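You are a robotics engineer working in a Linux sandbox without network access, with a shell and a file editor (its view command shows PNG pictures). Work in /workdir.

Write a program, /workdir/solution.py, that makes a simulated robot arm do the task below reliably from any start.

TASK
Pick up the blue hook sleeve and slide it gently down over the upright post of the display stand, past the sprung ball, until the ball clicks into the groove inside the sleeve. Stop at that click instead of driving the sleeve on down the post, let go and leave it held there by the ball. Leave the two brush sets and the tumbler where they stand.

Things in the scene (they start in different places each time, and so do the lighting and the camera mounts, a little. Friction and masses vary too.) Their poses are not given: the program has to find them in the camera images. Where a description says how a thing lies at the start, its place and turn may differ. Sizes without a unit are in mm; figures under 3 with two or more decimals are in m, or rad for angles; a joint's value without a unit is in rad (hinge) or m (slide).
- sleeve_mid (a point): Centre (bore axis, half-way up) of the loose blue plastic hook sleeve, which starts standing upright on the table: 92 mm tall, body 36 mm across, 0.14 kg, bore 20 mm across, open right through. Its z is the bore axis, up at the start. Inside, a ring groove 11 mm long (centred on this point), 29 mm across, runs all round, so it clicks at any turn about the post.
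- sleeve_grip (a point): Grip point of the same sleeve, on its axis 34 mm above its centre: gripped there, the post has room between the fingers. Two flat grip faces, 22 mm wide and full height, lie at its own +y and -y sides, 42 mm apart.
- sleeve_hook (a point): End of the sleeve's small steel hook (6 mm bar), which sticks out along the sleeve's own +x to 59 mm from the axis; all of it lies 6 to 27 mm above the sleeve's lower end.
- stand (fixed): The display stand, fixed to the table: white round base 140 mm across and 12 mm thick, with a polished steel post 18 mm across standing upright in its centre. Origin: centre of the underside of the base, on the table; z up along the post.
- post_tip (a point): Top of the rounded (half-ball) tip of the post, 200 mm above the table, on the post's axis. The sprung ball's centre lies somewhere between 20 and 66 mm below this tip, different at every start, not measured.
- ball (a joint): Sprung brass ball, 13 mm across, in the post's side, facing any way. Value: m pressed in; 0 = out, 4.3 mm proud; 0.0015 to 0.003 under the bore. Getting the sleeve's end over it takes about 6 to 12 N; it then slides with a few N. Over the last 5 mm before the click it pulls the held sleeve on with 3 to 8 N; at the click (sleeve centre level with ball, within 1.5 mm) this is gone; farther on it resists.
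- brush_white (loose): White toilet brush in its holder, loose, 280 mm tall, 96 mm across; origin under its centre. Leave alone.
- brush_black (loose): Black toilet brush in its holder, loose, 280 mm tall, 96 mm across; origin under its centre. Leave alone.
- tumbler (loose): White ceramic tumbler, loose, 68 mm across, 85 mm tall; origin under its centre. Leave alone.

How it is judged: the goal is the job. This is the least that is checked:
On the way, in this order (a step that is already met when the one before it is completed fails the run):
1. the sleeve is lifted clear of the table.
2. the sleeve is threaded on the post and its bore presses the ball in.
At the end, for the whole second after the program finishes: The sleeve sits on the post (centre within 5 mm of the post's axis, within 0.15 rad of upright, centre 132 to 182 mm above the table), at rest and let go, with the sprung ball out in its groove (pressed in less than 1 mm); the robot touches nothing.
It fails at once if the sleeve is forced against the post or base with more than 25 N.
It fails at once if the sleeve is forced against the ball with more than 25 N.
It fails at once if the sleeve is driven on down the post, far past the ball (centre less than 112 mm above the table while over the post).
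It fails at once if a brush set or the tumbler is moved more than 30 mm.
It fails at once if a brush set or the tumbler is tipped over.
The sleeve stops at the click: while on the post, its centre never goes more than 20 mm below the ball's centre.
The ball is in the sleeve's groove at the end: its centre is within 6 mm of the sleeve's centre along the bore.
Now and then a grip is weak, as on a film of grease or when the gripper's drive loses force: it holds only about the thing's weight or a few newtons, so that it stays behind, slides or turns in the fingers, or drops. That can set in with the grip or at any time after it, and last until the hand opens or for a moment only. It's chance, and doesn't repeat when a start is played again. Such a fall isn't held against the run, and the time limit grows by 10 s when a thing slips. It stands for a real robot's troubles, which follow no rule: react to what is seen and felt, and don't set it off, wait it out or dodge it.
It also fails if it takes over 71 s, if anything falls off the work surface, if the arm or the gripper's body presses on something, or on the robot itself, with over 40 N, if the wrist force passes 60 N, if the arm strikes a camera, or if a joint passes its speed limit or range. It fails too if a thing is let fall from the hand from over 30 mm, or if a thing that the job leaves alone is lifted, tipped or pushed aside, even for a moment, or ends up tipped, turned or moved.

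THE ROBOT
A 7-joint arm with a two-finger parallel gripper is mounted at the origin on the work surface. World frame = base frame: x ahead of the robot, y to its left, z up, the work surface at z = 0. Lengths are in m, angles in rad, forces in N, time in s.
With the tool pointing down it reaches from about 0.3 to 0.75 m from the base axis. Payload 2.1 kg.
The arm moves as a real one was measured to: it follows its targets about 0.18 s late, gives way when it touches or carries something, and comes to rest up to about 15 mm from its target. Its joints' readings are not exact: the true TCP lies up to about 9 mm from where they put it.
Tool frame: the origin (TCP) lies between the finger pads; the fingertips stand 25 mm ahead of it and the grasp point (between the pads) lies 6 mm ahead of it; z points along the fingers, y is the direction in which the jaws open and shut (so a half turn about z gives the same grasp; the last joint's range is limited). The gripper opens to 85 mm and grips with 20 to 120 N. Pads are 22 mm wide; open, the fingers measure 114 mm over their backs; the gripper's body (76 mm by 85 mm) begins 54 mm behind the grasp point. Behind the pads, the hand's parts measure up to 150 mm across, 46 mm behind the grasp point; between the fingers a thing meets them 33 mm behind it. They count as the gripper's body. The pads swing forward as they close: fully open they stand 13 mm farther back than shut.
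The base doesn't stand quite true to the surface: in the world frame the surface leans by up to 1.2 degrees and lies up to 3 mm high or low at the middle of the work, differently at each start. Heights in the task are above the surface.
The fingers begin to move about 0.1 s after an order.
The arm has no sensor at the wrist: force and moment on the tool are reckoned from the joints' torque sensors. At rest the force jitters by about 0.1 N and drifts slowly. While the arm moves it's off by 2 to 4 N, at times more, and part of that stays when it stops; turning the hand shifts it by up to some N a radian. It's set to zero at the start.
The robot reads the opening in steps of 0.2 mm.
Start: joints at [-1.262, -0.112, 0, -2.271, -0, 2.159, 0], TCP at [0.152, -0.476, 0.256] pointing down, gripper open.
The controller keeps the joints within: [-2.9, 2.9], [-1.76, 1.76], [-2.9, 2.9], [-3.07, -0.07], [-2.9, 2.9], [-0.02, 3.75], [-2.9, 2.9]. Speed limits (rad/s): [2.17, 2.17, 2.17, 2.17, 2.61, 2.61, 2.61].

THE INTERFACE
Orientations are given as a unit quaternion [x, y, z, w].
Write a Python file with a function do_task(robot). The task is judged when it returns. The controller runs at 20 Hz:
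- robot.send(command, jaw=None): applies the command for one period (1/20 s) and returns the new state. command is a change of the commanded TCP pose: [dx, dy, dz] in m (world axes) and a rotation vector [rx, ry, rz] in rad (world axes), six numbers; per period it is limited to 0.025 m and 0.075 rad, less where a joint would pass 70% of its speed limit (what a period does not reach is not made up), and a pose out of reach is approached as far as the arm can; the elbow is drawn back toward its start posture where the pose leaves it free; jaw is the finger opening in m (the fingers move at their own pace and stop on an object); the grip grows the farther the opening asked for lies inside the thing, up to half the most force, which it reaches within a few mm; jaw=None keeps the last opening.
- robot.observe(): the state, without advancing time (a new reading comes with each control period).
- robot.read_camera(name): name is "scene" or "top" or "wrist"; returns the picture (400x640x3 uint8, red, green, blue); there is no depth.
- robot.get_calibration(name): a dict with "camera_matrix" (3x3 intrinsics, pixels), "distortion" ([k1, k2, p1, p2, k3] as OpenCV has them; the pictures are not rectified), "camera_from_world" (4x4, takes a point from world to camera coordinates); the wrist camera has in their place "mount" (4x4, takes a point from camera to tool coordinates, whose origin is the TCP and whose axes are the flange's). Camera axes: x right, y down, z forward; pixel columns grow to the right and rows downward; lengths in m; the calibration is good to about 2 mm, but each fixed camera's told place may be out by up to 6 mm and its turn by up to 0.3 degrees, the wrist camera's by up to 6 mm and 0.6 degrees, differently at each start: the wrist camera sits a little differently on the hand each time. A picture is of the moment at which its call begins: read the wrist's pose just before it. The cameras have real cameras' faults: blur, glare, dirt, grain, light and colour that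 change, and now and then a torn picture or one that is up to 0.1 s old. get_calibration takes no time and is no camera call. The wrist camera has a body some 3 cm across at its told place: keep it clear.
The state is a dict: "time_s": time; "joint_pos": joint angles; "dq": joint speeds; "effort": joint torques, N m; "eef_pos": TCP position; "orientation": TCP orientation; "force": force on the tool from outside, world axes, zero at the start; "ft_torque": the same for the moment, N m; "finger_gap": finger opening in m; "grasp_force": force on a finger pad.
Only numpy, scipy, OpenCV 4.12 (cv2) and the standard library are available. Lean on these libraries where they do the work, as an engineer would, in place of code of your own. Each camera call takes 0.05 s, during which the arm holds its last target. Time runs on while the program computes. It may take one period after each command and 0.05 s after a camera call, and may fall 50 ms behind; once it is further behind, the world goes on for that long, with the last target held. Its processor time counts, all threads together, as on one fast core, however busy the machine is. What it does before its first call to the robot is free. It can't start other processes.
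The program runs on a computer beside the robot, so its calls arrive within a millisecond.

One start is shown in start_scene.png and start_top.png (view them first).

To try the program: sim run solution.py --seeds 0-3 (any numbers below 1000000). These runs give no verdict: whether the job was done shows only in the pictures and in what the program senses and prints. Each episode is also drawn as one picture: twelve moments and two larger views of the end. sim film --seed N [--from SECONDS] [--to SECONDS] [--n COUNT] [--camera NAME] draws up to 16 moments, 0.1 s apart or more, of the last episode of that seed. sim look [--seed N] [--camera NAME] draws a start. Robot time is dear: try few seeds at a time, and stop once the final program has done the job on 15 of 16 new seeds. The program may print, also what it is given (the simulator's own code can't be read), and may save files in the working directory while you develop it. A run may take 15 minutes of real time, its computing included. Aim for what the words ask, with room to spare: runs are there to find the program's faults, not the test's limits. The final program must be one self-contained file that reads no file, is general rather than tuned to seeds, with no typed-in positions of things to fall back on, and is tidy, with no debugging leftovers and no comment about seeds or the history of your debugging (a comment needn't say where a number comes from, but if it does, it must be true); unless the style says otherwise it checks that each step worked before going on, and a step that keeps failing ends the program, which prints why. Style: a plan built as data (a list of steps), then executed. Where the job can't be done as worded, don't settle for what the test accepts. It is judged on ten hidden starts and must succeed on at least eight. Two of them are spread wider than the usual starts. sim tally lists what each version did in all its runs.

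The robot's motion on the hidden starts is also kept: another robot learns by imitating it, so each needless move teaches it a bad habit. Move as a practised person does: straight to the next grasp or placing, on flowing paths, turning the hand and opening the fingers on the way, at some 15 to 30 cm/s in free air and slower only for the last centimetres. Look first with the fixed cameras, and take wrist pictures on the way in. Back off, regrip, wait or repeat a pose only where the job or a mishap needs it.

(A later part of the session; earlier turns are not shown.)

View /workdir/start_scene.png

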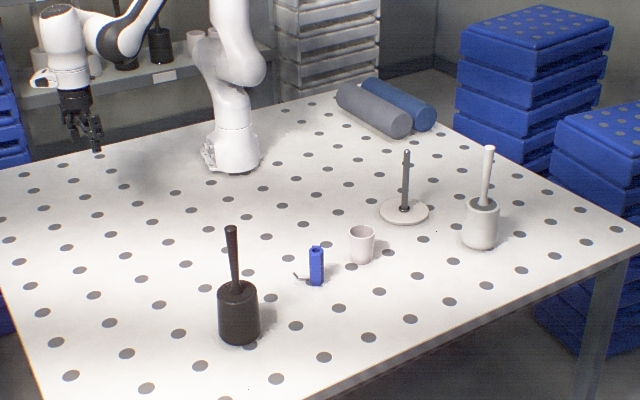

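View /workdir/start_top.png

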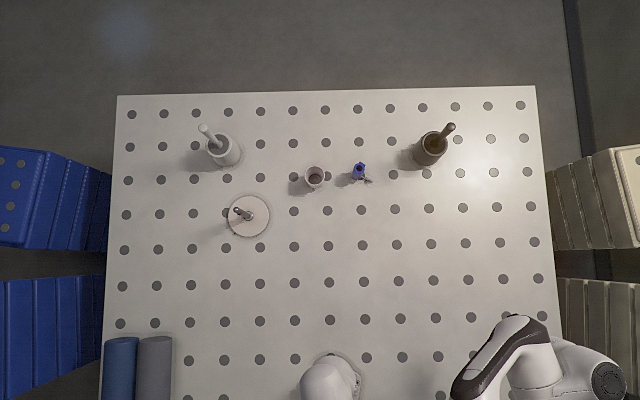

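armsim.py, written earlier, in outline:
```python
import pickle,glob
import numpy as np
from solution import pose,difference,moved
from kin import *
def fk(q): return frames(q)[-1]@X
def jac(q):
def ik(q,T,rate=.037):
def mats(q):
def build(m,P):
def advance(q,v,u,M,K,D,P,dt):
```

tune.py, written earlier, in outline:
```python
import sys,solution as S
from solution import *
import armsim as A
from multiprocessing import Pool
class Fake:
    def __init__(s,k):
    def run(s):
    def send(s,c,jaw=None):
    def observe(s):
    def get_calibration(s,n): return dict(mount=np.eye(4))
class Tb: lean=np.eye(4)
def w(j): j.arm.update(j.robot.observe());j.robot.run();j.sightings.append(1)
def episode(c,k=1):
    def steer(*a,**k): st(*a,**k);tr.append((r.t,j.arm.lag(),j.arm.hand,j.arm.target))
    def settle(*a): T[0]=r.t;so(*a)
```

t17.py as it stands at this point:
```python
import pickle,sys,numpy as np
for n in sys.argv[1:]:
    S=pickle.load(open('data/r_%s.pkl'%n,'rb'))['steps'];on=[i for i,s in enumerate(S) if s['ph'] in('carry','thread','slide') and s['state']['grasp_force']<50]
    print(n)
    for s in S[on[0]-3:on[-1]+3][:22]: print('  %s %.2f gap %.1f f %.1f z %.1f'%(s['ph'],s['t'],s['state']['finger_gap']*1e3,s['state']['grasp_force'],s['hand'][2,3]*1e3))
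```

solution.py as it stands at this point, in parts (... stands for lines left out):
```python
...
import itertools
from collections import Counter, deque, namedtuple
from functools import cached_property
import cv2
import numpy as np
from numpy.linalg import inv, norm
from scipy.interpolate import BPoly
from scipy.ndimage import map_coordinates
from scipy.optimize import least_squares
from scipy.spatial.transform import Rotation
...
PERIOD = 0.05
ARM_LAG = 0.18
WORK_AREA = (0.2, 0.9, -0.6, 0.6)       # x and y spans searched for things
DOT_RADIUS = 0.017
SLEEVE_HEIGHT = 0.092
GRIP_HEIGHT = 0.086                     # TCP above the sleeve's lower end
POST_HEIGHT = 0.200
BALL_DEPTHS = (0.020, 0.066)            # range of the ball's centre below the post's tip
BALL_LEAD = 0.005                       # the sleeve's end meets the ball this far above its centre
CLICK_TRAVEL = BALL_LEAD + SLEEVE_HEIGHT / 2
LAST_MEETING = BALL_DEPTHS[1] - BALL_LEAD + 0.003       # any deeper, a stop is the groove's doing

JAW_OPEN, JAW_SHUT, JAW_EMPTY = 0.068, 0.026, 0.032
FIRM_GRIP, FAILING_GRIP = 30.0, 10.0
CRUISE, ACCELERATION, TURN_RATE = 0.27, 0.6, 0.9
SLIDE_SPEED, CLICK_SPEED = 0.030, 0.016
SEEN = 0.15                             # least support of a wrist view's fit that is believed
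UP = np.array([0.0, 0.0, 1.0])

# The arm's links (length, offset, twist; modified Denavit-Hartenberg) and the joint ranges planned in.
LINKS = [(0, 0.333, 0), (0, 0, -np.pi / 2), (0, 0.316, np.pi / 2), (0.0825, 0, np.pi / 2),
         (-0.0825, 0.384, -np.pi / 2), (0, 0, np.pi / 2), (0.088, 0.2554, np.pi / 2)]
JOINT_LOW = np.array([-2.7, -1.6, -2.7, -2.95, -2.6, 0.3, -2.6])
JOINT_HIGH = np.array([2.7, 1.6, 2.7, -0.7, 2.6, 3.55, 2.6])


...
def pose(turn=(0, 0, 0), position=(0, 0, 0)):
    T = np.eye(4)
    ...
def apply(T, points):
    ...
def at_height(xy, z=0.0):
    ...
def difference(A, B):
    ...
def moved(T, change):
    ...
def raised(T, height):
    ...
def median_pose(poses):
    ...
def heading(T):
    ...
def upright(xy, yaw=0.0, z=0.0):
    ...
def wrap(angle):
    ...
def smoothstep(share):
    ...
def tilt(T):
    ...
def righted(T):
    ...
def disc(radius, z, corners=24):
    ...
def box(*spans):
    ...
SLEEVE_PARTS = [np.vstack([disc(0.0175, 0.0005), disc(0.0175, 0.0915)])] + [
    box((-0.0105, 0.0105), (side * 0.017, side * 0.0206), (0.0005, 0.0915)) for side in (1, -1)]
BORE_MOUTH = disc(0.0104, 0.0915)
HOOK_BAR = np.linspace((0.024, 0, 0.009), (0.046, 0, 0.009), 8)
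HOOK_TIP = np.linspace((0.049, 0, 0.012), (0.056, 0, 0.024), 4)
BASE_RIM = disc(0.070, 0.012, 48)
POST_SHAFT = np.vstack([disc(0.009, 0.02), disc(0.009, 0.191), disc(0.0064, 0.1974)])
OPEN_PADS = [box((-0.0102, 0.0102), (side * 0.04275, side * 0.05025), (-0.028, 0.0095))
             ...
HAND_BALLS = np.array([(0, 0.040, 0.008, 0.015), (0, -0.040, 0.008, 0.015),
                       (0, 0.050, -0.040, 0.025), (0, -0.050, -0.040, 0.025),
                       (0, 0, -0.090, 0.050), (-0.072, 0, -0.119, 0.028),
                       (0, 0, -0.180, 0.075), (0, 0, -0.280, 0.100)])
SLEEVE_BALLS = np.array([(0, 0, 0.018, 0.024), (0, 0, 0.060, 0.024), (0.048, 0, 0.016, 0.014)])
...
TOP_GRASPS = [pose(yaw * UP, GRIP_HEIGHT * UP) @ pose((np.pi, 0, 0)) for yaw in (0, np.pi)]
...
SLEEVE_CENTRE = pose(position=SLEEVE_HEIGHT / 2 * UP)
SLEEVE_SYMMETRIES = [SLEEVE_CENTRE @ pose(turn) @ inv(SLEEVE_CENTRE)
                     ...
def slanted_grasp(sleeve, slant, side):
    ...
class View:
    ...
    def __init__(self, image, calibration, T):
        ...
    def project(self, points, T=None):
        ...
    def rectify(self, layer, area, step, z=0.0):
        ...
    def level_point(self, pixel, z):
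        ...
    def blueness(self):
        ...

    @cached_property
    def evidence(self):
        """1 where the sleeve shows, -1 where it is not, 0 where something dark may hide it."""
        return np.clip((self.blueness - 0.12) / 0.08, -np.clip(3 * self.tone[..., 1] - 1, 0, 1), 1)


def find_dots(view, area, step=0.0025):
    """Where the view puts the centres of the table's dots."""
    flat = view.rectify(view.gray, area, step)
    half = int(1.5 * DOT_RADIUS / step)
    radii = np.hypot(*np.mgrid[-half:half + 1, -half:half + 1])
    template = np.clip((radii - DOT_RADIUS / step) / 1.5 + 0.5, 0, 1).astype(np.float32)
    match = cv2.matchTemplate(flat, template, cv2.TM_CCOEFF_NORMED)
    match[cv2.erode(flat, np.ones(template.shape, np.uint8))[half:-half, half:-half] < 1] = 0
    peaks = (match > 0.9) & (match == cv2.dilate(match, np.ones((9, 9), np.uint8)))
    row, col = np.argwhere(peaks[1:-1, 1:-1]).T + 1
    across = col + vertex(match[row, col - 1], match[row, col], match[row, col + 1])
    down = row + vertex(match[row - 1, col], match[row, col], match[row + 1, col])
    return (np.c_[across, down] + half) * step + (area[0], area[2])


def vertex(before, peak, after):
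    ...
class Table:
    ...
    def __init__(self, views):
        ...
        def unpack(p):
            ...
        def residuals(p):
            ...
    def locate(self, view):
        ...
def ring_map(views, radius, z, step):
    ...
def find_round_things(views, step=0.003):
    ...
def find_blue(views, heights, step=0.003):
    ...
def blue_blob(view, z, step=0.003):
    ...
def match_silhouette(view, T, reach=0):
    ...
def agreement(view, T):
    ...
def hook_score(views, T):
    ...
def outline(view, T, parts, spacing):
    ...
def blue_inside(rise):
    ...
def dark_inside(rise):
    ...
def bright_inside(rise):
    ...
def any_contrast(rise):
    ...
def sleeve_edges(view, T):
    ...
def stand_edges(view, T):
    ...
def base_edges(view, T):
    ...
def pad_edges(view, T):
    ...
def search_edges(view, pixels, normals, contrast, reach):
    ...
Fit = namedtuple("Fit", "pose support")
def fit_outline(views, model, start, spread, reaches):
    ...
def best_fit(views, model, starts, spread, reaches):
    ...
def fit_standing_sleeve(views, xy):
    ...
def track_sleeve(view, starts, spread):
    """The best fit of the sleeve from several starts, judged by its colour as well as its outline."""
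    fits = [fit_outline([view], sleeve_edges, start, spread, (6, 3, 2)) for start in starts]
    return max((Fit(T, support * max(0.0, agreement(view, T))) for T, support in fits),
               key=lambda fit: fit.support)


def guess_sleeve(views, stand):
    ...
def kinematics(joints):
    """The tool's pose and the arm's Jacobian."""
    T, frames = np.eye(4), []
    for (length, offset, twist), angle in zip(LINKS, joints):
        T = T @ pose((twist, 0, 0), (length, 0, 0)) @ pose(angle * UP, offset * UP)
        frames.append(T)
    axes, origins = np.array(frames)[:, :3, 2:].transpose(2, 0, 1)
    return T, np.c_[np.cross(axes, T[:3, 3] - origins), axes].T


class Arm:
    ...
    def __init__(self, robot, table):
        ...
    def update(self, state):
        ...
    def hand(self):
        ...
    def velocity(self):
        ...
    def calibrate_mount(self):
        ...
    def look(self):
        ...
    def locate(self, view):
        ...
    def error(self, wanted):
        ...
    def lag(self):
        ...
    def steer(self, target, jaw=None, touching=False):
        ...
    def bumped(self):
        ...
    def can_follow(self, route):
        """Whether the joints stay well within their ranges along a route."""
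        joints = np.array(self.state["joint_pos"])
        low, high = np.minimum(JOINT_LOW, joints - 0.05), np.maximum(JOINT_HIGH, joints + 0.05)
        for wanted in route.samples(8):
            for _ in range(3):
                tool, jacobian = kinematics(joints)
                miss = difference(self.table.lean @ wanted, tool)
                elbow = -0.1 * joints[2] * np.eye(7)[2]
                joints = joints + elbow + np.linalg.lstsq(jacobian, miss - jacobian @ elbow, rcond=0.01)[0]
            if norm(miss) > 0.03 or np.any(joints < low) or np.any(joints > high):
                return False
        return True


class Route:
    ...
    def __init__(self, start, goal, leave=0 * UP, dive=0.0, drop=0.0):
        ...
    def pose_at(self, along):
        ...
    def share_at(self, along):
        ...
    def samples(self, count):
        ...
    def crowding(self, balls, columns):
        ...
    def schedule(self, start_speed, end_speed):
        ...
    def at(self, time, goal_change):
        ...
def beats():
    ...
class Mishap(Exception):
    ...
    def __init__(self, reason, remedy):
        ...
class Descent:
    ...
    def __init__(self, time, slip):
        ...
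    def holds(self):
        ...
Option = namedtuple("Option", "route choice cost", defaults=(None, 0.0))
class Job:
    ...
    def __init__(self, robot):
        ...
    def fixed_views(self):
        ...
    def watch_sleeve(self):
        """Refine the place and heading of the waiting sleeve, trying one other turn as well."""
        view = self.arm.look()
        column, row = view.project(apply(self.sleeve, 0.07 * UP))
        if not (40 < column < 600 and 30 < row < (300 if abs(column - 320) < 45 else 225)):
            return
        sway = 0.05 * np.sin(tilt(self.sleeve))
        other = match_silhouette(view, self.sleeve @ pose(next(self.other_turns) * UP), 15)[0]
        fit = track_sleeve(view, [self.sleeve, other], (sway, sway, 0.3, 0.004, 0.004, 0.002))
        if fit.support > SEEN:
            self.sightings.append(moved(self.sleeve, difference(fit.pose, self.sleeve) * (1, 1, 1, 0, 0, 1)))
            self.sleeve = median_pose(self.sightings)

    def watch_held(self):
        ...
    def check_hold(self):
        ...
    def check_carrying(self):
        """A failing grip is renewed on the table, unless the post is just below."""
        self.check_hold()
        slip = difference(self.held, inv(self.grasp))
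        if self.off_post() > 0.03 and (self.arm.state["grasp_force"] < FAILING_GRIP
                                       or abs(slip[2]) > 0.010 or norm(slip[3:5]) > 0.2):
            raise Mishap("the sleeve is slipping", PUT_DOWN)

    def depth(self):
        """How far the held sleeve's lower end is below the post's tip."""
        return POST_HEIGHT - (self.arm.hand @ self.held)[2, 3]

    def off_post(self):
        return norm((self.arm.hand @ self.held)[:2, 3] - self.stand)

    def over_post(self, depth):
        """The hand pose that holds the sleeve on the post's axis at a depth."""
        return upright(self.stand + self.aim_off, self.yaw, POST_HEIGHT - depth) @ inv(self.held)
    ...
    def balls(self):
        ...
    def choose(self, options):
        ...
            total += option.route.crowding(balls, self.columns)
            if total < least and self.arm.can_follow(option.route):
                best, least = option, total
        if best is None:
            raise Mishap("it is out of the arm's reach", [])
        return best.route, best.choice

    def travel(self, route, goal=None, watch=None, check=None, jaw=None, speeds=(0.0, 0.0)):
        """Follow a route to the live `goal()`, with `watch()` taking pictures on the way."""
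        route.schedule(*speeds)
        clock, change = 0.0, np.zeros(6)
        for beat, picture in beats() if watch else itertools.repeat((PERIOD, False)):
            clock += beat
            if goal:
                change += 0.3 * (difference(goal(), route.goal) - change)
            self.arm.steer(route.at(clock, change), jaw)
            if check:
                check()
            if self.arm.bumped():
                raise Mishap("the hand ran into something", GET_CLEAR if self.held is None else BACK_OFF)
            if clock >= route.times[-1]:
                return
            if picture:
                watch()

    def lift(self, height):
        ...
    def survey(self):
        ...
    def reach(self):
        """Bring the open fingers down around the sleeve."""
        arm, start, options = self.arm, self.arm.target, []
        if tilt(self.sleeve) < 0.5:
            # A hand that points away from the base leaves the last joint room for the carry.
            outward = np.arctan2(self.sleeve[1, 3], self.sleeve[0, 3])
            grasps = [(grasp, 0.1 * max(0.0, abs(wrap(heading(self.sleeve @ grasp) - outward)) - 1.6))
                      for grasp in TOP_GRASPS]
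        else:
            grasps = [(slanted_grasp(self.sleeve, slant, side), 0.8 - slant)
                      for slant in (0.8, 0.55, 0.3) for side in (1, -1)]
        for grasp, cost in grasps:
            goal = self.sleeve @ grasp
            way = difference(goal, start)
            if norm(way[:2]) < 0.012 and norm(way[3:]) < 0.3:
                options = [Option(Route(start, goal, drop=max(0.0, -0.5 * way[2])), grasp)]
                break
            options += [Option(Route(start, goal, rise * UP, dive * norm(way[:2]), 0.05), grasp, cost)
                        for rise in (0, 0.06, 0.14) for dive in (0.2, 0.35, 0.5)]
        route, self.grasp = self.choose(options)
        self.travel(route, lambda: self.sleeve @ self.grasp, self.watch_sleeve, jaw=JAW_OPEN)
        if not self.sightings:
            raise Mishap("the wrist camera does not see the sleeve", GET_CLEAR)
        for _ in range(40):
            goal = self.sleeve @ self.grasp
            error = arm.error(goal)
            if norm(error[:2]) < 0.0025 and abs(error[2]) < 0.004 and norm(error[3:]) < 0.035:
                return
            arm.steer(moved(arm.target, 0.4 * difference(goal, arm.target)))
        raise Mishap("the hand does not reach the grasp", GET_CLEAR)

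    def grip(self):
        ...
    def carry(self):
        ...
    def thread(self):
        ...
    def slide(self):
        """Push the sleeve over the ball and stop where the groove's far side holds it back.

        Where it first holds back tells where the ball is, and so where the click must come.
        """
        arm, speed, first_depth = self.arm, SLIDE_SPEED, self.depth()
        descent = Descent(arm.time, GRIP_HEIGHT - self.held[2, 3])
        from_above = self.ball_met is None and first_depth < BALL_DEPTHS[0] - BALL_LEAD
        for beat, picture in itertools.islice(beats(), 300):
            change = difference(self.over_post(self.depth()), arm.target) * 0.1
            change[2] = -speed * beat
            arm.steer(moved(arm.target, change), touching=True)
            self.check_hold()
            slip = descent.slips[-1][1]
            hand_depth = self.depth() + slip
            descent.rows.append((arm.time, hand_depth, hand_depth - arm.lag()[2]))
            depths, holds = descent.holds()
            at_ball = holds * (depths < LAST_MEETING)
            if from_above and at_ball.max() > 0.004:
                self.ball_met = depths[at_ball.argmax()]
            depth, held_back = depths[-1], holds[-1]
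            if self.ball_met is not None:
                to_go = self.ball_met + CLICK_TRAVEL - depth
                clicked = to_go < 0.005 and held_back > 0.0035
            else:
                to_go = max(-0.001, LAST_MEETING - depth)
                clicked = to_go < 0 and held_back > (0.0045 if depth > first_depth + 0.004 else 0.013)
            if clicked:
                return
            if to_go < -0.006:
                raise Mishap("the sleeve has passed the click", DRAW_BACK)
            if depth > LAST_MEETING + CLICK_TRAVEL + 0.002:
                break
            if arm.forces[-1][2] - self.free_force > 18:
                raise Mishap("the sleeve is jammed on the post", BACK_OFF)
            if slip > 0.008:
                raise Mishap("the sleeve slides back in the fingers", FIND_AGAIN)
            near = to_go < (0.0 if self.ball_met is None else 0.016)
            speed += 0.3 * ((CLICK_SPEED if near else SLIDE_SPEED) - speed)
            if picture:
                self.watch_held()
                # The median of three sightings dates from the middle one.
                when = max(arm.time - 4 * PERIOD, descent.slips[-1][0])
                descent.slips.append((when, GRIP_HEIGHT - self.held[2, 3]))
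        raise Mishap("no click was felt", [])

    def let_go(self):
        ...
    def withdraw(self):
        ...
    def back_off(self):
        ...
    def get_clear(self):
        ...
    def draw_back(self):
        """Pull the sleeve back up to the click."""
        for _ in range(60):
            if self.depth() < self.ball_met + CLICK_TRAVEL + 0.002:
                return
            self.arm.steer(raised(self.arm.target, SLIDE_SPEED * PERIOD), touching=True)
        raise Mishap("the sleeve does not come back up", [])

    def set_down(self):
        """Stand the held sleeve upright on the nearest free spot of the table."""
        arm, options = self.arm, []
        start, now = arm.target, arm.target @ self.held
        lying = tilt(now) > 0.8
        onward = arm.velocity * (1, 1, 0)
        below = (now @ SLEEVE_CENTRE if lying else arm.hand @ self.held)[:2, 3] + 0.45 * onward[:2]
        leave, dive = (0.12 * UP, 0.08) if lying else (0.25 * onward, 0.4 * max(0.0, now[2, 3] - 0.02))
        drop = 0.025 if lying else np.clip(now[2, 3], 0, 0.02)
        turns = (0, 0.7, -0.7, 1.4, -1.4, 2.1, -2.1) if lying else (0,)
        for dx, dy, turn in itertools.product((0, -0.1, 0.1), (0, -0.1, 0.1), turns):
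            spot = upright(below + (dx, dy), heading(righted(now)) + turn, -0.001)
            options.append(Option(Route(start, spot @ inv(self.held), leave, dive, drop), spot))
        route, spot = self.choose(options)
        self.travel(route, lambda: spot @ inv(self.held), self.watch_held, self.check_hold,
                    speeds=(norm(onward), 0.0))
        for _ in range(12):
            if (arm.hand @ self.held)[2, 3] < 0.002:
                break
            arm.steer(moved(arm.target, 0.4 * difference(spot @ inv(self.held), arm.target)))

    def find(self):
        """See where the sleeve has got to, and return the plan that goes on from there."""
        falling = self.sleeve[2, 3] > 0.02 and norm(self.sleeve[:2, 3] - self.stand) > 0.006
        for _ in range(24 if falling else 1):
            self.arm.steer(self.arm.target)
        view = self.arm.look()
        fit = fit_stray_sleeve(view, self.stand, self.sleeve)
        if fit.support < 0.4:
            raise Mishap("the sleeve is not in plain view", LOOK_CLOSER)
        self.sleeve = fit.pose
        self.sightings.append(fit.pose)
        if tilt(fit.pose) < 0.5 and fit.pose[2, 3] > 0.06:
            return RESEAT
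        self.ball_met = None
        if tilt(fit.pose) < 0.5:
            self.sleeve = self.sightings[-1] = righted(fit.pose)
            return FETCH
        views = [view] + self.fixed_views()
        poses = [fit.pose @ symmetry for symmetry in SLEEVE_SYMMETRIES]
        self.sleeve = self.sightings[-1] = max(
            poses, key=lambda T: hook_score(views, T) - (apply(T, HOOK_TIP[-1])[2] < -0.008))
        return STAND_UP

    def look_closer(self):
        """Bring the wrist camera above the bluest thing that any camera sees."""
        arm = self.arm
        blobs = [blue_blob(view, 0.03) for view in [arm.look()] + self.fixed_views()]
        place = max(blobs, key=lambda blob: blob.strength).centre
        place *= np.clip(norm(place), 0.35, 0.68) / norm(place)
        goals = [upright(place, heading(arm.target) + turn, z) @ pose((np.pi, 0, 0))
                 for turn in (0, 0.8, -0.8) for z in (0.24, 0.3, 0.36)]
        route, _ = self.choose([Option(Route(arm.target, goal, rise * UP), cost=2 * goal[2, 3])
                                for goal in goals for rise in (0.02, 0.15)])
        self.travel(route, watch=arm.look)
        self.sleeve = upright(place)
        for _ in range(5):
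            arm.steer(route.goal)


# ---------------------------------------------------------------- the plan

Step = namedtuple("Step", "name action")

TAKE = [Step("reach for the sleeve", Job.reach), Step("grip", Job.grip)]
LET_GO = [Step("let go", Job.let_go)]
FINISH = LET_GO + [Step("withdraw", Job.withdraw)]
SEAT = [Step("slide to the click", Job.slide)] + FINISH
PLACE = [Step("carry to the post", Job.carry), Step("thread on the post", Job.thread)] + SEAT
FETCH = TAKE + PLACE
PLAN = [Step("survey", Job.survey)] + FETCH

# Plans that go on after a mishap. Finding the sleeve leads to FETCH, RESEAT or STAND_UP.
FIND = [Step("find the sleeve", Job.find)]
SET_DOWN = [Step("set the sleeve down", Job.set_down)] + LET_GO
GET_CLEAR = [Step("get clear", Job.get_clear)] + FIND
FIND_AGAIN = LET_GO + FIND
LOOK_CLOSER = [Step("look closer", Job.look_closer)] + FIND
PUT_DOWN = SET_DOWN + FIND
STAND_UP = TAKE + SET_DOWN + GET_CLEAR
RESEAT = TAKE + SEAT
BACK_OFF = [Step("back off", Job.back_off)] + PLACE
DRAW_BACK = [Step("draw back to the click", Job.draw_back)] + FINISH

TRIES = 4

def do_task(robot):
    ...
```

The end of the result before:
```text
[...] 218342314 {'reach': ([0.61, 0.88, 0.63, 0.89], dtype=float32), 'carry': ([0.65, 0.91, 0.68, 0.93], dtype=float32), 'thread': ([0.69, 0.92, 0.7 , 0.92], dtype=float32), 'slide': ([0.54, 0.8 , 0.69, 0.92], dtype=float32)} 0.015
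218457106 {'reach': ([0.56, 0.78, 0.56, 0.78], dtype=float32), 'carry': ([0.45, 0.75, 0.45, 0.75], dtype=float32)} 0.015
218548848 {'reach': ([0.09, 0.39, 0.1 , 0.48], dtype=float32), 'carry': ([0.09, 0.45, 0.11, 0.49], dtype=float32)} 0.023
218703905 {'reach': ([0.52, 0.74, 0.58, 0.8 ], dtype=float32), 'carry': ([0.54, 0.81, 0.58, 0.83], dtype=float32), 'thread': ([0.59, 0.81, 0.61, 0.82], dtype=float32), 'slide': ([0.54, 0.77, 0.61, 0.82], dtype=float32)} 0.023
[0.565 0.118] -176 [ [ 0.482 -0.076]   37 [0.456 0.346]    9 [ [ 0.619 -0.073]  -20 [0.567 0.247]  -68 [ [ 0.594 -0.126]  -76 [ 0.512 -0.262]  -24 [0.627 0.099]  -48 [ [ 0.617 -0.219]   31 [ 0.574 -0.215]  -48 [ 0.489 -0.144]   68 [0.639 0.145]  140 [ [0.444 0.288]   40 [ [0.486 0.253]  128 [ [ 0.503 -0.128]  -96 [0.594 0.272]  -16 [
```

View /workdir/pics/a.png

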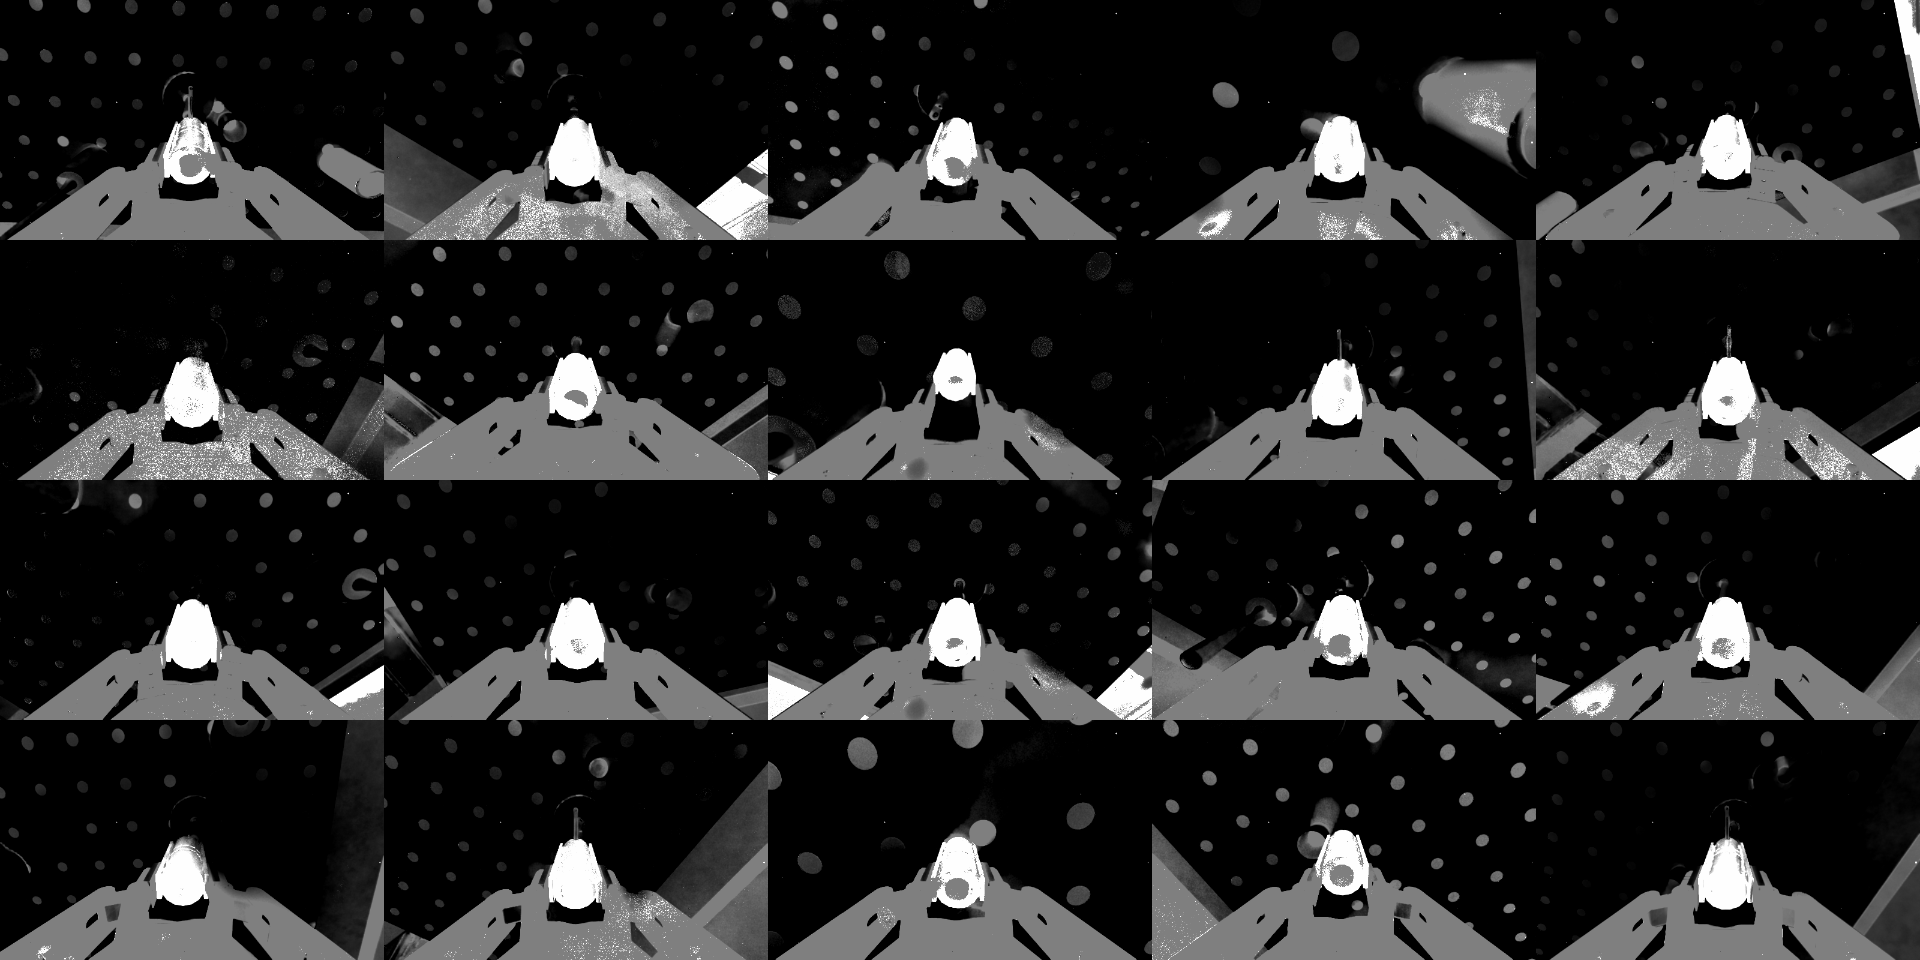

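```bash
cd /workdir; python - <<'E'
s=open('solution.py').read()
def rep(a,b):
    global s
    assert s.count(a)==1,(a,s.count(a)); s=s.replace(a,b)
def cut(a,b,new):
    global s
    i=s.index(a);j=s.index(b,i);s=s[:i]+new+s[j:]
rep("support * max(0.0, agreement(view, T))","support * (0.6 + 0.4 * agreement(view, T))")
rep("SEEN = 0.15 ","SEEN = 0.25 ")
rep('''def find_dots(''','''def clear_of_hand(column, row):
    """Whether a pixel of the wrist camera looks past the open hand."""
    return row < np.where(np.abs(column - 320) < 50, 315, 235)


def find_dots(''')
rep("if not (40 < column < 600 and 30 < row < (300 if abs(column - 320) < 45 else 225)):","if not (40 < column < 600 and row > 30 and clear_of_hand(column, row + 12)):")
rep('''    """The tool's pose and the arm's Jacobian."""''','''    """The tool's pose, the arm's Jacobian and the height of the wrist joint."""''')
rep("axes].T\n","axes].T, origins[5, 2]\n")
rep("tool, jacobian = kinematics","tool, jacobian, wrist_height = kinematics")
rep("if norm(miss) > 0.03 or np.any","if norm(miss) > 0.03 or wrist_height < 0.12 or np.any")
rep("Whether the joints stay well within their ranges along a route.","Whether the joints stay well within their ranges, and the wrist off the table, on a route.")
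rep("""(slanted_grasp(self.sleeve, slant, side), 0.8 - slant)
                      for slant in (0.8, 0.55, 0.3) for side""","""(slanted_grasp(self.sleeve, slant, side), cost)
                      for slant, cost in ((0.8, 0.0), (0.6, 0.15), (0.0, 0.8)) for side""")
rep("descent = Descent(arm.time, GRIP_HEIGHT - self.held[2, 3])","descent = Descent(arm.time, self.slip())")
rep("descent.slips.append((when, GRIP_HEIGHT - self.held[2, 3]))","descent.slips.append((when, self.slip()))")
rep('''    def off_post(self):''','''    def slip(self):
        """How far the sleeve sits back in the fingers from where it should."""
        return self.grasp[2, 3] - inv(self.held)[2, 3]

    def off_post(self):''')
rep("""        slip = difference(self.held, inv(self.grasp))
        if self.off_post() > 0.03 and (self.arm.state["grasp_force"] < FAILING_GRIP
                                       or abs(slip[2]) > 0.010 or norm(slip[3:5]) > 0.2):
""","""        slipping = abs(self.slip()) > 0.010 or tilt(self.grasp @ self.held) > 0.2
        if self.off_post() > 0.03 and (slipping or self.arm.state["grasp_force"] < FAILING_GRIP):
""")
rep("check=None, jaw=None, speeds=(0.0, 0.0)):","check=None, jaw=None, speeds=(0.0, 0.0)):")
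rep("""            if self.arm.bumped():
""","""            if self.arm.bumped():
                if self.held is not None and self.depth() > POST_HEIGHT - 0.025:
                    raise Mishap("the sleeve has met the table", FIND_AGAIN)
""")
cut("    def set_down(self):","    def find(self):",'''    def lower_onto(self, options, start_speed=0.0):
        """Bring the held sleeve to rest at the best of some poses on the table."""
        arm = self.arm
        route, spot = self.choose(options)
        self.travel(route, lambda: spot @ inv(self.held), self.watch_held, self.check_hold,
                    speeds=(start_speed, 0.0))
        for _ in range(12):
            if arm.error(spot @ inv(self.held))[2] > -0.003:
                break
            arm.steer(moved(arm.target, 0.4 * difference(spot @ inv(self.held), arm.target)))

    def set_down(self):
        """Stand the slipping sleeve on the nearest free spot, running on from the present motion."""
        start, now = self.arm.target, self.arm.hand @ self.held
        onward, height = self.arm.velocity * (1, 1, 0), max(0.0, now[2, 3])
        spots = [upright(now[:2, 3] + 0.45 * onward[:2] + aside, heading(righted(now)), -0.001)
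                 for aside in NEARBY]
        self.lower_onto([Option(Route(start, spot @ inv(self.held), 0.25 * onward, 0.3 * height,
                                      min(0.02, height)), spot) for spot in spots], norm(onward))

    def stand_up(self):
        """Set the lying sleeve upright, or else lay it where it can be taken at a slant."""
        start, now = self.arm.target, self.arm.target @ self.held
        place = start[:2, 3] * np.clip(norm(start[:2, 3]), 0.42, 0.6) / norm(start[:2, 3])
        options = []
        for aside, turn in itertools.product(NEARBY, (0, 0.7, -0.7, 1.4, -1.4, 2.1, -2.1)):
            if abs(self.grasp[2, 2]) > 0.3:
                spot, cost = upright(place + aside, heading(righted(now)) + turn, -0.001), 0.0
            else:
                spot = moved(start, np.r_[place + aside - start[:2, 3], 0, 0, 0, turn]) @ self.held
                cost = 0.5 * max(0.0, spot[:2, 2] @ place / norm(place))
            options.append(Option(Route(start, spot @ inv(self.held), 0.12 * UP, 0.08, 0.025), spot, cost))
        self.lower_onto(options)

''')
cut("    def find(self):","# ---------------------------------------------------------------- the plan",'''    def find(self):
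        """See where the sleeve has got to, and return the plan that goes on from there."""
        falling = self.sleeve[2, 3] > 0.03 and norm(self.sleeve[:2, 3] - self.stand) > 0.006
        for _ in range(16 if falling else 1):
            self.arm.steer(self.arm.target)
        views = self.fixed_views()
        wrist = self.arm.look()
        wrist.evidence[~clear_of_hand(*np.indices(wrist.evidence.shape)[::-1])] = 0
        views.append(wrist)
        self.sleeve = guess_sleeve(views, self.stand)
        rolls = [self.sleeve @ pose(roll * UP) for roll in np.arange(6) * np.pi / 6]
        fit = track_sleeve(wrist, rolls, (0.05, 0.05, 0.3, 0.004, 0.004, 0.004))
        if fit.support < 1.5 * SEEN:
            raise Mishap("the sleeve is not in plain view", LOOK_CLOSER)
        fit = track_sleeve(wrist, [fit.pose], (0.08, 0.08, 0.2, 0.004, 0.004, 0.004))
        on_post = fit.pose[2, 3] > 0.06 and norm(fit.pose[:2, 3] - self.stand) < 0.02
        lying = tilt(fit.pose) > 0.5
        # The outline leaves open where the hook is. It is not under the table, nor on top if standing.
        poses = [(fit.pose if lying or on_post else righted(fit.pose)) @ symmetry
                 for symmetry in SLEEVE_SYMMETRIES]
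        self.sleeve = max((T for T in poses if lying or tilt(T) < 0.5),
                          key=lambda T: hook_score(views, T) - (apply(T, HOOK_TIP[-1])[2] < -0.008))
        self.sightings.clear()
        self.sightings.append(self.sleeve)
        if on_post:
            return RESEAT
        self.ball_met = None
        return STAND_UP if lying else FETCH

    def look_closer(self):
        """Bring the wrist camera above where the sleeve seems to be."""
        arm = self.arm
        place, height = np.split((self.sleeve @ SLEEVE_CENTRE)[:3, 3], [2])
        place *= np.clip(norm(place), 0.35, 0.7) / norm(place)
        goals = [upright(place, heading(arm.target) + turn, height[0] + above) @ pose((np.pi, 0, 0))
                 for turn in (0, 0.8, -0.8) for above in (0.16, 0.22, 0.3)]
        route, _ = self.choose([Option(Route(arm.target, goal, rise * UP), cost=goal[2, 3])
                                for goal in goals for rise in (0.03, 0.15)])
        self.travel(route, watch=arm.look)


''')
rep('''SET_DOWN = [Step("set the sleeve down", Job.set_down)] + LET_GO\n''','')
rep("PUT_DOWN = SET_DOWN + FIND",'PUT_DOWN = [Step("set the sleeve down", Job.set_down)] + FIND_AGAIN')
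rep("STAND_UP = TAKE + SET_DOWN + GET_CLEAR",'STAND_UP = TAKE + [Step("stand the sleeve up", Job.stand_up)] + LET_GO + GET_CLEAR')
rep("UP = np.array([0.0, 0.0, 1.0])\n","UP = np.array([0.0, 0.0, 1.0])\nNEARBY = np.array(list(itertools.product((0, -0.1, 0.1), repeat=2)))     # shifts to try for a free spot\n")
open('solution.py','w').write(s)
E
cat > t19.py <<'E'
import pickle,time
from solution import *
np.set_printoptions(precision=3,suppress=True,linewidth=220)
for n,tt in(('218457106',[(8.02,1),(10.17,2)]),('218548848',[(7.87,1),(9.77,1),(14.4,2)])):
    L=pickle.load(open('data/r_%s.pkl'%n,'rb'))
    for t,k in tt:
        p=min(L['pics'],key=lambda p:abs(p['t']-t)) if t<14 else L['pics'][-1]
        j=Job(None);j.stand=L['steps'][0]['stand'];j.sleeve=np.eye(4)
        j.fixed_views=lambda:[View(im,dict(camera_matrix=K,distortion=[0]),T) for im,K,T in L['fixed'][k]]
        class A:
            target=None
            def steer(*a):pass
            def look(s): return View(p['im'],L['K'],p['T'])
        j.arm=A();t0=time.time()
        try: r=j.find()[2].name
        except Mishap as m: r=m
        print(n,t,r,j.sleeve[:3,3],j.sleeve[:3,2],j.sleeve[:3,0],'%.2f'%(time.time()-t0))
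# reachability of lying poses
import armsim as A
from tune import Fake,Tb
rng=np.random.default_rng(0);C=Counter()
for i in range(150):
    xy=np.array([rng.uniform(.36,.74),rng.uniform(-.35,.35)]);az=np.arctan2(xy[1],xy[0]);d=rng.uniform(-np.pi,np.pi)
    r=Fake(1)
    def goto(poses):
        for T in poses:
            for _ in range(3): r.q=A.ik(r.q,T,.1)
        j.arm=Arm(r,Tb)
    j=Job(r);j.columns=np.array([[0,0,.05,.1]]);G=upright(xy*min(1,.7/norm(xy)),az+rng.uniform(-1.8,1.8),.22)@pose((np.pi,0,0))
    r.q=np.array([az,.2,0,-2,0,2.2,wrap(az-heading(G))]);goto([G]*3)
    j.sleeve=upright(xy,az+d,.02)@pose((0,np.pi/2,0))@inv(SLEEVE_CENTRE);j.sightings.append(1)
    j.travel=lambda route,*a,**k:goto(route.samples(20));out=[]
    try:
        for _ in range(3):
            j.reach();out.append(round(float(np.arcsin(abs(j.grasp[2,2]))),1));j.held=inv(j.grasp);t0=time.time();j.stand_up();j.sleeve=j.arm.hand@j.held;j.held=None
            goto([raised(j.arm.hand,.06)])
            if tilt(j.sleeve)<.1: j.reach();out.append('ok');break
    except Mishap as m: out.append('fail');print(xy,norm(xy).round(2),round(d,1),out)
    C[tuple(out)]+=1
print(C)
E
OMP_NUM_THREADS=1 python t19.py
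```

```text
218457106 8.02 the sleeve is not in plain view [0.658 0.097 0.02 ] [ 0.947 -0.32   0.   ] [ 0. -0. -1.] 0.20
218457106 10.17 stand the sleeve up [0.658 0.089 0.017] [ 0.977 -0.209 -0.051] [-0.157 -0.855  0.495] 0.21
218548848 7.87 carry to the post [ 0.595  0.149 -0.   ] [ 0. -0.  1.] [0.488 0.873 0.   ] 0.18
218548848 9.77 carry to the post [ 0.595  0.15  -0.002] [ 0. -0.  1.] [ 0.494  0.869 -0.   ] 0.17
218548848 14.4 stand the sleeve up [ 0.467 -0.048  0.016] [-0.991  0.13   0.027] [-0.03  -0.416  0.909] 0.18
[ 0.602 -0.161] 0.62 -2.9 ['fail']
[0.669 0.289] 0.73 0.7 ['fail']
[0.567 0.305] 0.64 2.0 ['fail']
[ 0.686 -0.326] 0.76 1.4 ['fail']
[0.688 0.029] 0.69 -1.3 ['fail']
[ 0.371 -0.263] 0.45 1.1 ['fail']
[ 0.594 -0.081] 0.6 3.1 ['fail']
[0.621 0.105] 0.63 1.2 ['fail']
[0.411 0.155] 0.44 0.2 ['fail']
[0.545 0.273] 0.61 2.7 ['fail']
[ 0.577 -0.125] 0.59 0.6 ['fail']
[0.509 0.273] 0.58 -1.7 ['fail']
[0.392 0.233] 0.46 1.8 ['fail']
[ 0.693 -0.309] 0.76 -1.0 ['fail']
[0.531 0.207] 0.57 -1.7 ['fail']
[ 0.514 -0.211] 0.56 -2.6 ['fail']
[0.474 0.12 ] 0.49 -1.9 ['fail']
[ 0.499 -0.276] 0.57 0.8 ['fail']
[0.527 0.318] 0.62 -0.0 ['fail']
[0.596 0.347] 0.69 2.8 ['fail']
[ 0.648 -0.002] 0.65 0.2 ['fail']
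[0.518 0.164] 0.54 1.3 ['fail']
[0.404 0.16 ] 0.43 2.7 ['fail']
[0.366 0.255] 0.45 3.0 ['fail']
[0.417 0.331] 0.53 2.5 ['fail']
[ 0.542 -0.187] 0.57 1.9 ['fail']
[0.461 0.027] 0.46 -0.4 ['fail']
[0.375 0.162] 0.41 0.7 ['fail']
[ 0.633 -0.339] 0.72 1.6 ['fail']
[ 0.713 -0.304] 0.78 2.1 ['fail']
[ 0.491 -0.049] 0.49 2.9 ['fail']
[ 0.458 -0.181] 0.49 2.4 ['fail']
[ 0.407 -0.148] 0.43 0.5 ['fail']
[0.668 0.042] 0.67 -1.3 ['fail']
[0.671 0.089] 0.68 2.9 ['fail']
[0.57  0.066] 0.57 2.2 ['fail']
[0.514 0.287] 0.59 -2.9 ['fail']
[0.518 0.231] 0.57 -3.1 ['fail']
[0.39  0.107] 0.4 -1.4 ['fail']
[ 0.719 -0.261] 0.76 2.3 ['fail']
[ 0.505 -0.049] 0.51 -0.1 ['fail']
[ 0.655 -0.134] 0.67 -1.4 ['fail']
[0.695 0.007] 0.69 -1.0 ['fail']
[ 0.48  -0.222] 0.53 2.4 ['fail']
[0.614 0.321] 0.69 2.7 ['fail']
[ 0.687 -0.177] 0.71 -2.3 ['fail']
[ 0.632 -0.233] 0.67 -0.7 ['fail']
[0.573 0.055] 0.58 -1.9 ['fail']
[ 0.559 -0.288] 0.63 3.0 ['fail']
[0.362 0.191] 0.41 3.0 ['fail']
[ 0.481 -0.219] 0.53 1.1 ['fail']
[0.58  0.072] 0.58 2.9 ['fail']
[0.55  0.171] 0.58 -2.0 ['fail']
[0.384 0.158] 0.42 -2.6 ['fail']
[ 0.692 -0.019] 0.69 2.6 ['fail']
[ 0.708 -0.261] 0.75 -2.7 ['fail']
[0.69  0.094] 0.7 -0.0 ['fail']
[ 0.616 -0.127] 0.63 1.3 ['fail']
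[0.553 0.203] 0.59 -2.6 ['fail']
[0.435 0.216] 0.49 -0.1 ['fail']
[0.43  0.324] 0.54 1.9 ['fail']
[0.669 0.072] 0.67 1.0 ['fail']
[0.385 0.234] 0.45 -0.7 ['fail']
[0.738 0.197] 0.76 -0.1 ['fail']
[ 0.693 -0.289] 0.75 1.3 ['fail']
[ 0.664 -0.124] 0.68 1.9 ['fail']
[ 0.498 -0.058] 0.5 0.3 ['fail']
[ 0.515 -0.35 ] 0.62 1.5 ['fail']
[0.413 0.143] 0.44 2.0 ['fail']
[ 0.681 -0.053] 0.68 3.0 ['fail']
[0.551 0.177] 0.58 2.6 ['fail']
[0.688 0.141] 0.7 -1.3 ['fail']
[ 0.577 -0.284] 0.64 -0.7 ['fail']
[ 0.541 -0.05 ] 0.54 -0.5 ['fail']
[0.407 0.304] 0.51 1.2 ['fail']
[0.701 0.058] 0.7 -2.9 ['fail']
[0.576 0.228] 0.62 0.2 ['fail']
[ 0.739 -0.105] 0.75 -2.1 ['fail']
[ 0.646 -0.043] 0.65 0.6 ['fail']
[ 0.636 -0.154] 0.65 -1.9 ['fail']
[ 0.574 -0.011] 0.57 2.5 ['fail']
[ 0.625 -0.12 ] 0.64 -2.0 ['fail']
[ 0.498 -0.119] 0.51 2.8 ['fail']
[ 0.555 -0.333] 0.65 -2.1 ['fail']
[0.66 0.04] 0.66 -1.7 ['fail']
[0.365 0.149] 0.39 1.4 ['fail']
[ 0.592 -0.298] 0.66 -1.6 ['fail']
[0.51  0.344] 0.62 2.7 ['fail']
[0.584 0.137] 0.6 -2.3 ['fail']
[0.632 0.281] 0.69 -1.0 ['fail']
[0.672 0.059] 0.67 -0.1 ['fail']
[ 0.388 -0.337] 0.51 0.5 ['fail']
[ 0.731 -0.275] 0.78 -0.3 ['fail']
[0.448 0.174] 0.48 0.9 ['fail']
[ 0.391 -0.103] 0.4 0.1 ['fail']
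[ 0.375 -0.214] 0.43 2.8 ['fail']
[0.684 0.225] 0.72 -0.7 ['fail']
[0.673 0.126] 0.68 2.1 ['fail']
[0.623 0.289] 0.69 2.0 ['fail']
[ 0.644 -0.289] 0.71 -0.5 ['fail']
[0.437 0.307] 0.53 -2.5 ['fail']
[0.483 0.344] 0.59 -1.5 ['fail']
[0.426 0.06 ] 0.43 2.9 ['fail']
[0.733 0.052] 0.73 3.0 ['fail']
[0.656 0.272] 0.71 0.8 ['fail']
[ 0.561 -0.191] 0.59 1.7 ['fail']
[0.579 0.025] 0.58 1.1 ['fail']
[0.402 0.087] 0.41 -0.5 ['fail']
[0.624 0.06 ] 0.63 1.5 ['fail']
[ 0.536 -0.149] 0.56 -1.7 ['fail']
[ 0.624 -0.213] 0.66 3.0 ['fail']
[0.562 0.239] 0.61 -0.1 ['fail']
[ 0.458 -0.241] 0.52 1.3 ['fail']
[ 0.618 -0.092] 0.62 0.5 ['fail']
[ 0.716 -0.079] 0.72 -2.1 ['fail']
[ 0.7   -0.316] 0.77 -1.9 ['fail']
[0.66  0.075] 0.66 -1.9 ['fail']
[0.552 0.221] 0.59 -1.8 ['fail']
[ 0.569 -0.216] 0.61 -2.7 ['fail']
[ 0.672 -0.071] 0.68 -1.3 ['fail']
[0.497 0.054] 0.5 0.2 ['fail']
[0.602 0.123] 0.61 0.4 ['fail']
[0.597 0.064] 0.6 -1.0 ['fail']
[0.567 0.079] 0.57 0.7 ['fail']
[0.575 0.34 ] 0.67 -0.5 ['fail']
[0.391 0.263] 0.47 2.8 ['fail']
[ 0.365 -0.012] 0.36 -2.0 ['fail']
[0.701 0.322] 0.77 0.7 ['fail']
[0.676 0.107] 0.68 -1.6 ['fail']
[0.527 0.191] 0.56 0.0 ['fail']
[0.472 0.052] 0.48 -2.2 ['fail']
[0.525 0.184] 0.56 0.7 ['fail']
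[ 0.633 -0.011] 0.63 3.1 ['fail']
[ 0.676 -0.168] 0.7 -2.2 ['fail']
[0.524 0.009] 0.52 -1.9 ['fail']
[ 0.69  -0.129] 0.7 0.1 ['fail']
[ 0.635 -0.247] 0.68 -1.4 ['fail']
[0.576 0.28 ] 0.64 -0.3 ['fail']
[ 0.476 -0.188] 0.51 0.9 ['fail']
[ 0.688 -0.161] 0.71 1.1 ['fail']
[0.599 0.277] 0.66 -2.1 ['fail']
[ 0.406 -0.296] 0.5 0.2 ['fail']
[ 0.667 -0.334] 0.75 -0.8 ['fail']
[ 0.442 -0.101] 0.45 -1.7 ['fail']
[ 0.712 -0.058] 0.71 -0.7 ['fail']
[0.612 0.112] 0.62 -2.6 ['fail']
[0.64  0.207] 0.67 0.6 ['fail']
[ 0.392 -0.124] 0.41 2.7 ['fail']
[ 0.7   -0.028] 0.7 1.6 ['fail']
[ 0.629 -0.128] 0.64 2.4 ['fail']
Counter({('fail',): 150})
```

```bash
cd /workdir; sed -i 's/        j.arm=Arm(r,Tb)/        r.qc=r.q.copy();r.T=A.fk(r.q);r.h=[(r.t-1,r.qc),(r.t,r.qc)];j.arm=Arm(r,Tb)/; s/round(d,1),out)/round(d,1),out,m)/' t19.py; OMP_NUM_THREADS=1 python t19.py | tail -n +6 | tail -30
```

```text
[ 0.602 -0.161] 0.62 -2.9 [0.8, 'fail'] it is out of the arm's reach
[0.404 0.16 ] 0.43 2.7 [0.8, 'fail'] it is out of the arm's reach
[ 0.559 -0.288] 0.63 3.0 [0.6, 'fail'] it is out of the arm's reach
[0.384 0.158] 0.42 -2.6 [0.8, 'fail'] it is out of the arm's reach
[ 0.731 -0.275] 0.78 -0.3 ['fail'] it is out of the arm's reach
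[ 0.392 -0.124] 0.41 2.7 [0.8, 'fail'] it is out of the arm's reach
Counter({(0.8, 'ok'): 89, (0.0, 0.0, 0.0): 35, (0.6, 'ok'): 20, (0.8, 'fail'): 4, (0.6, 'fail'): 1, ('fail',): 1})
```

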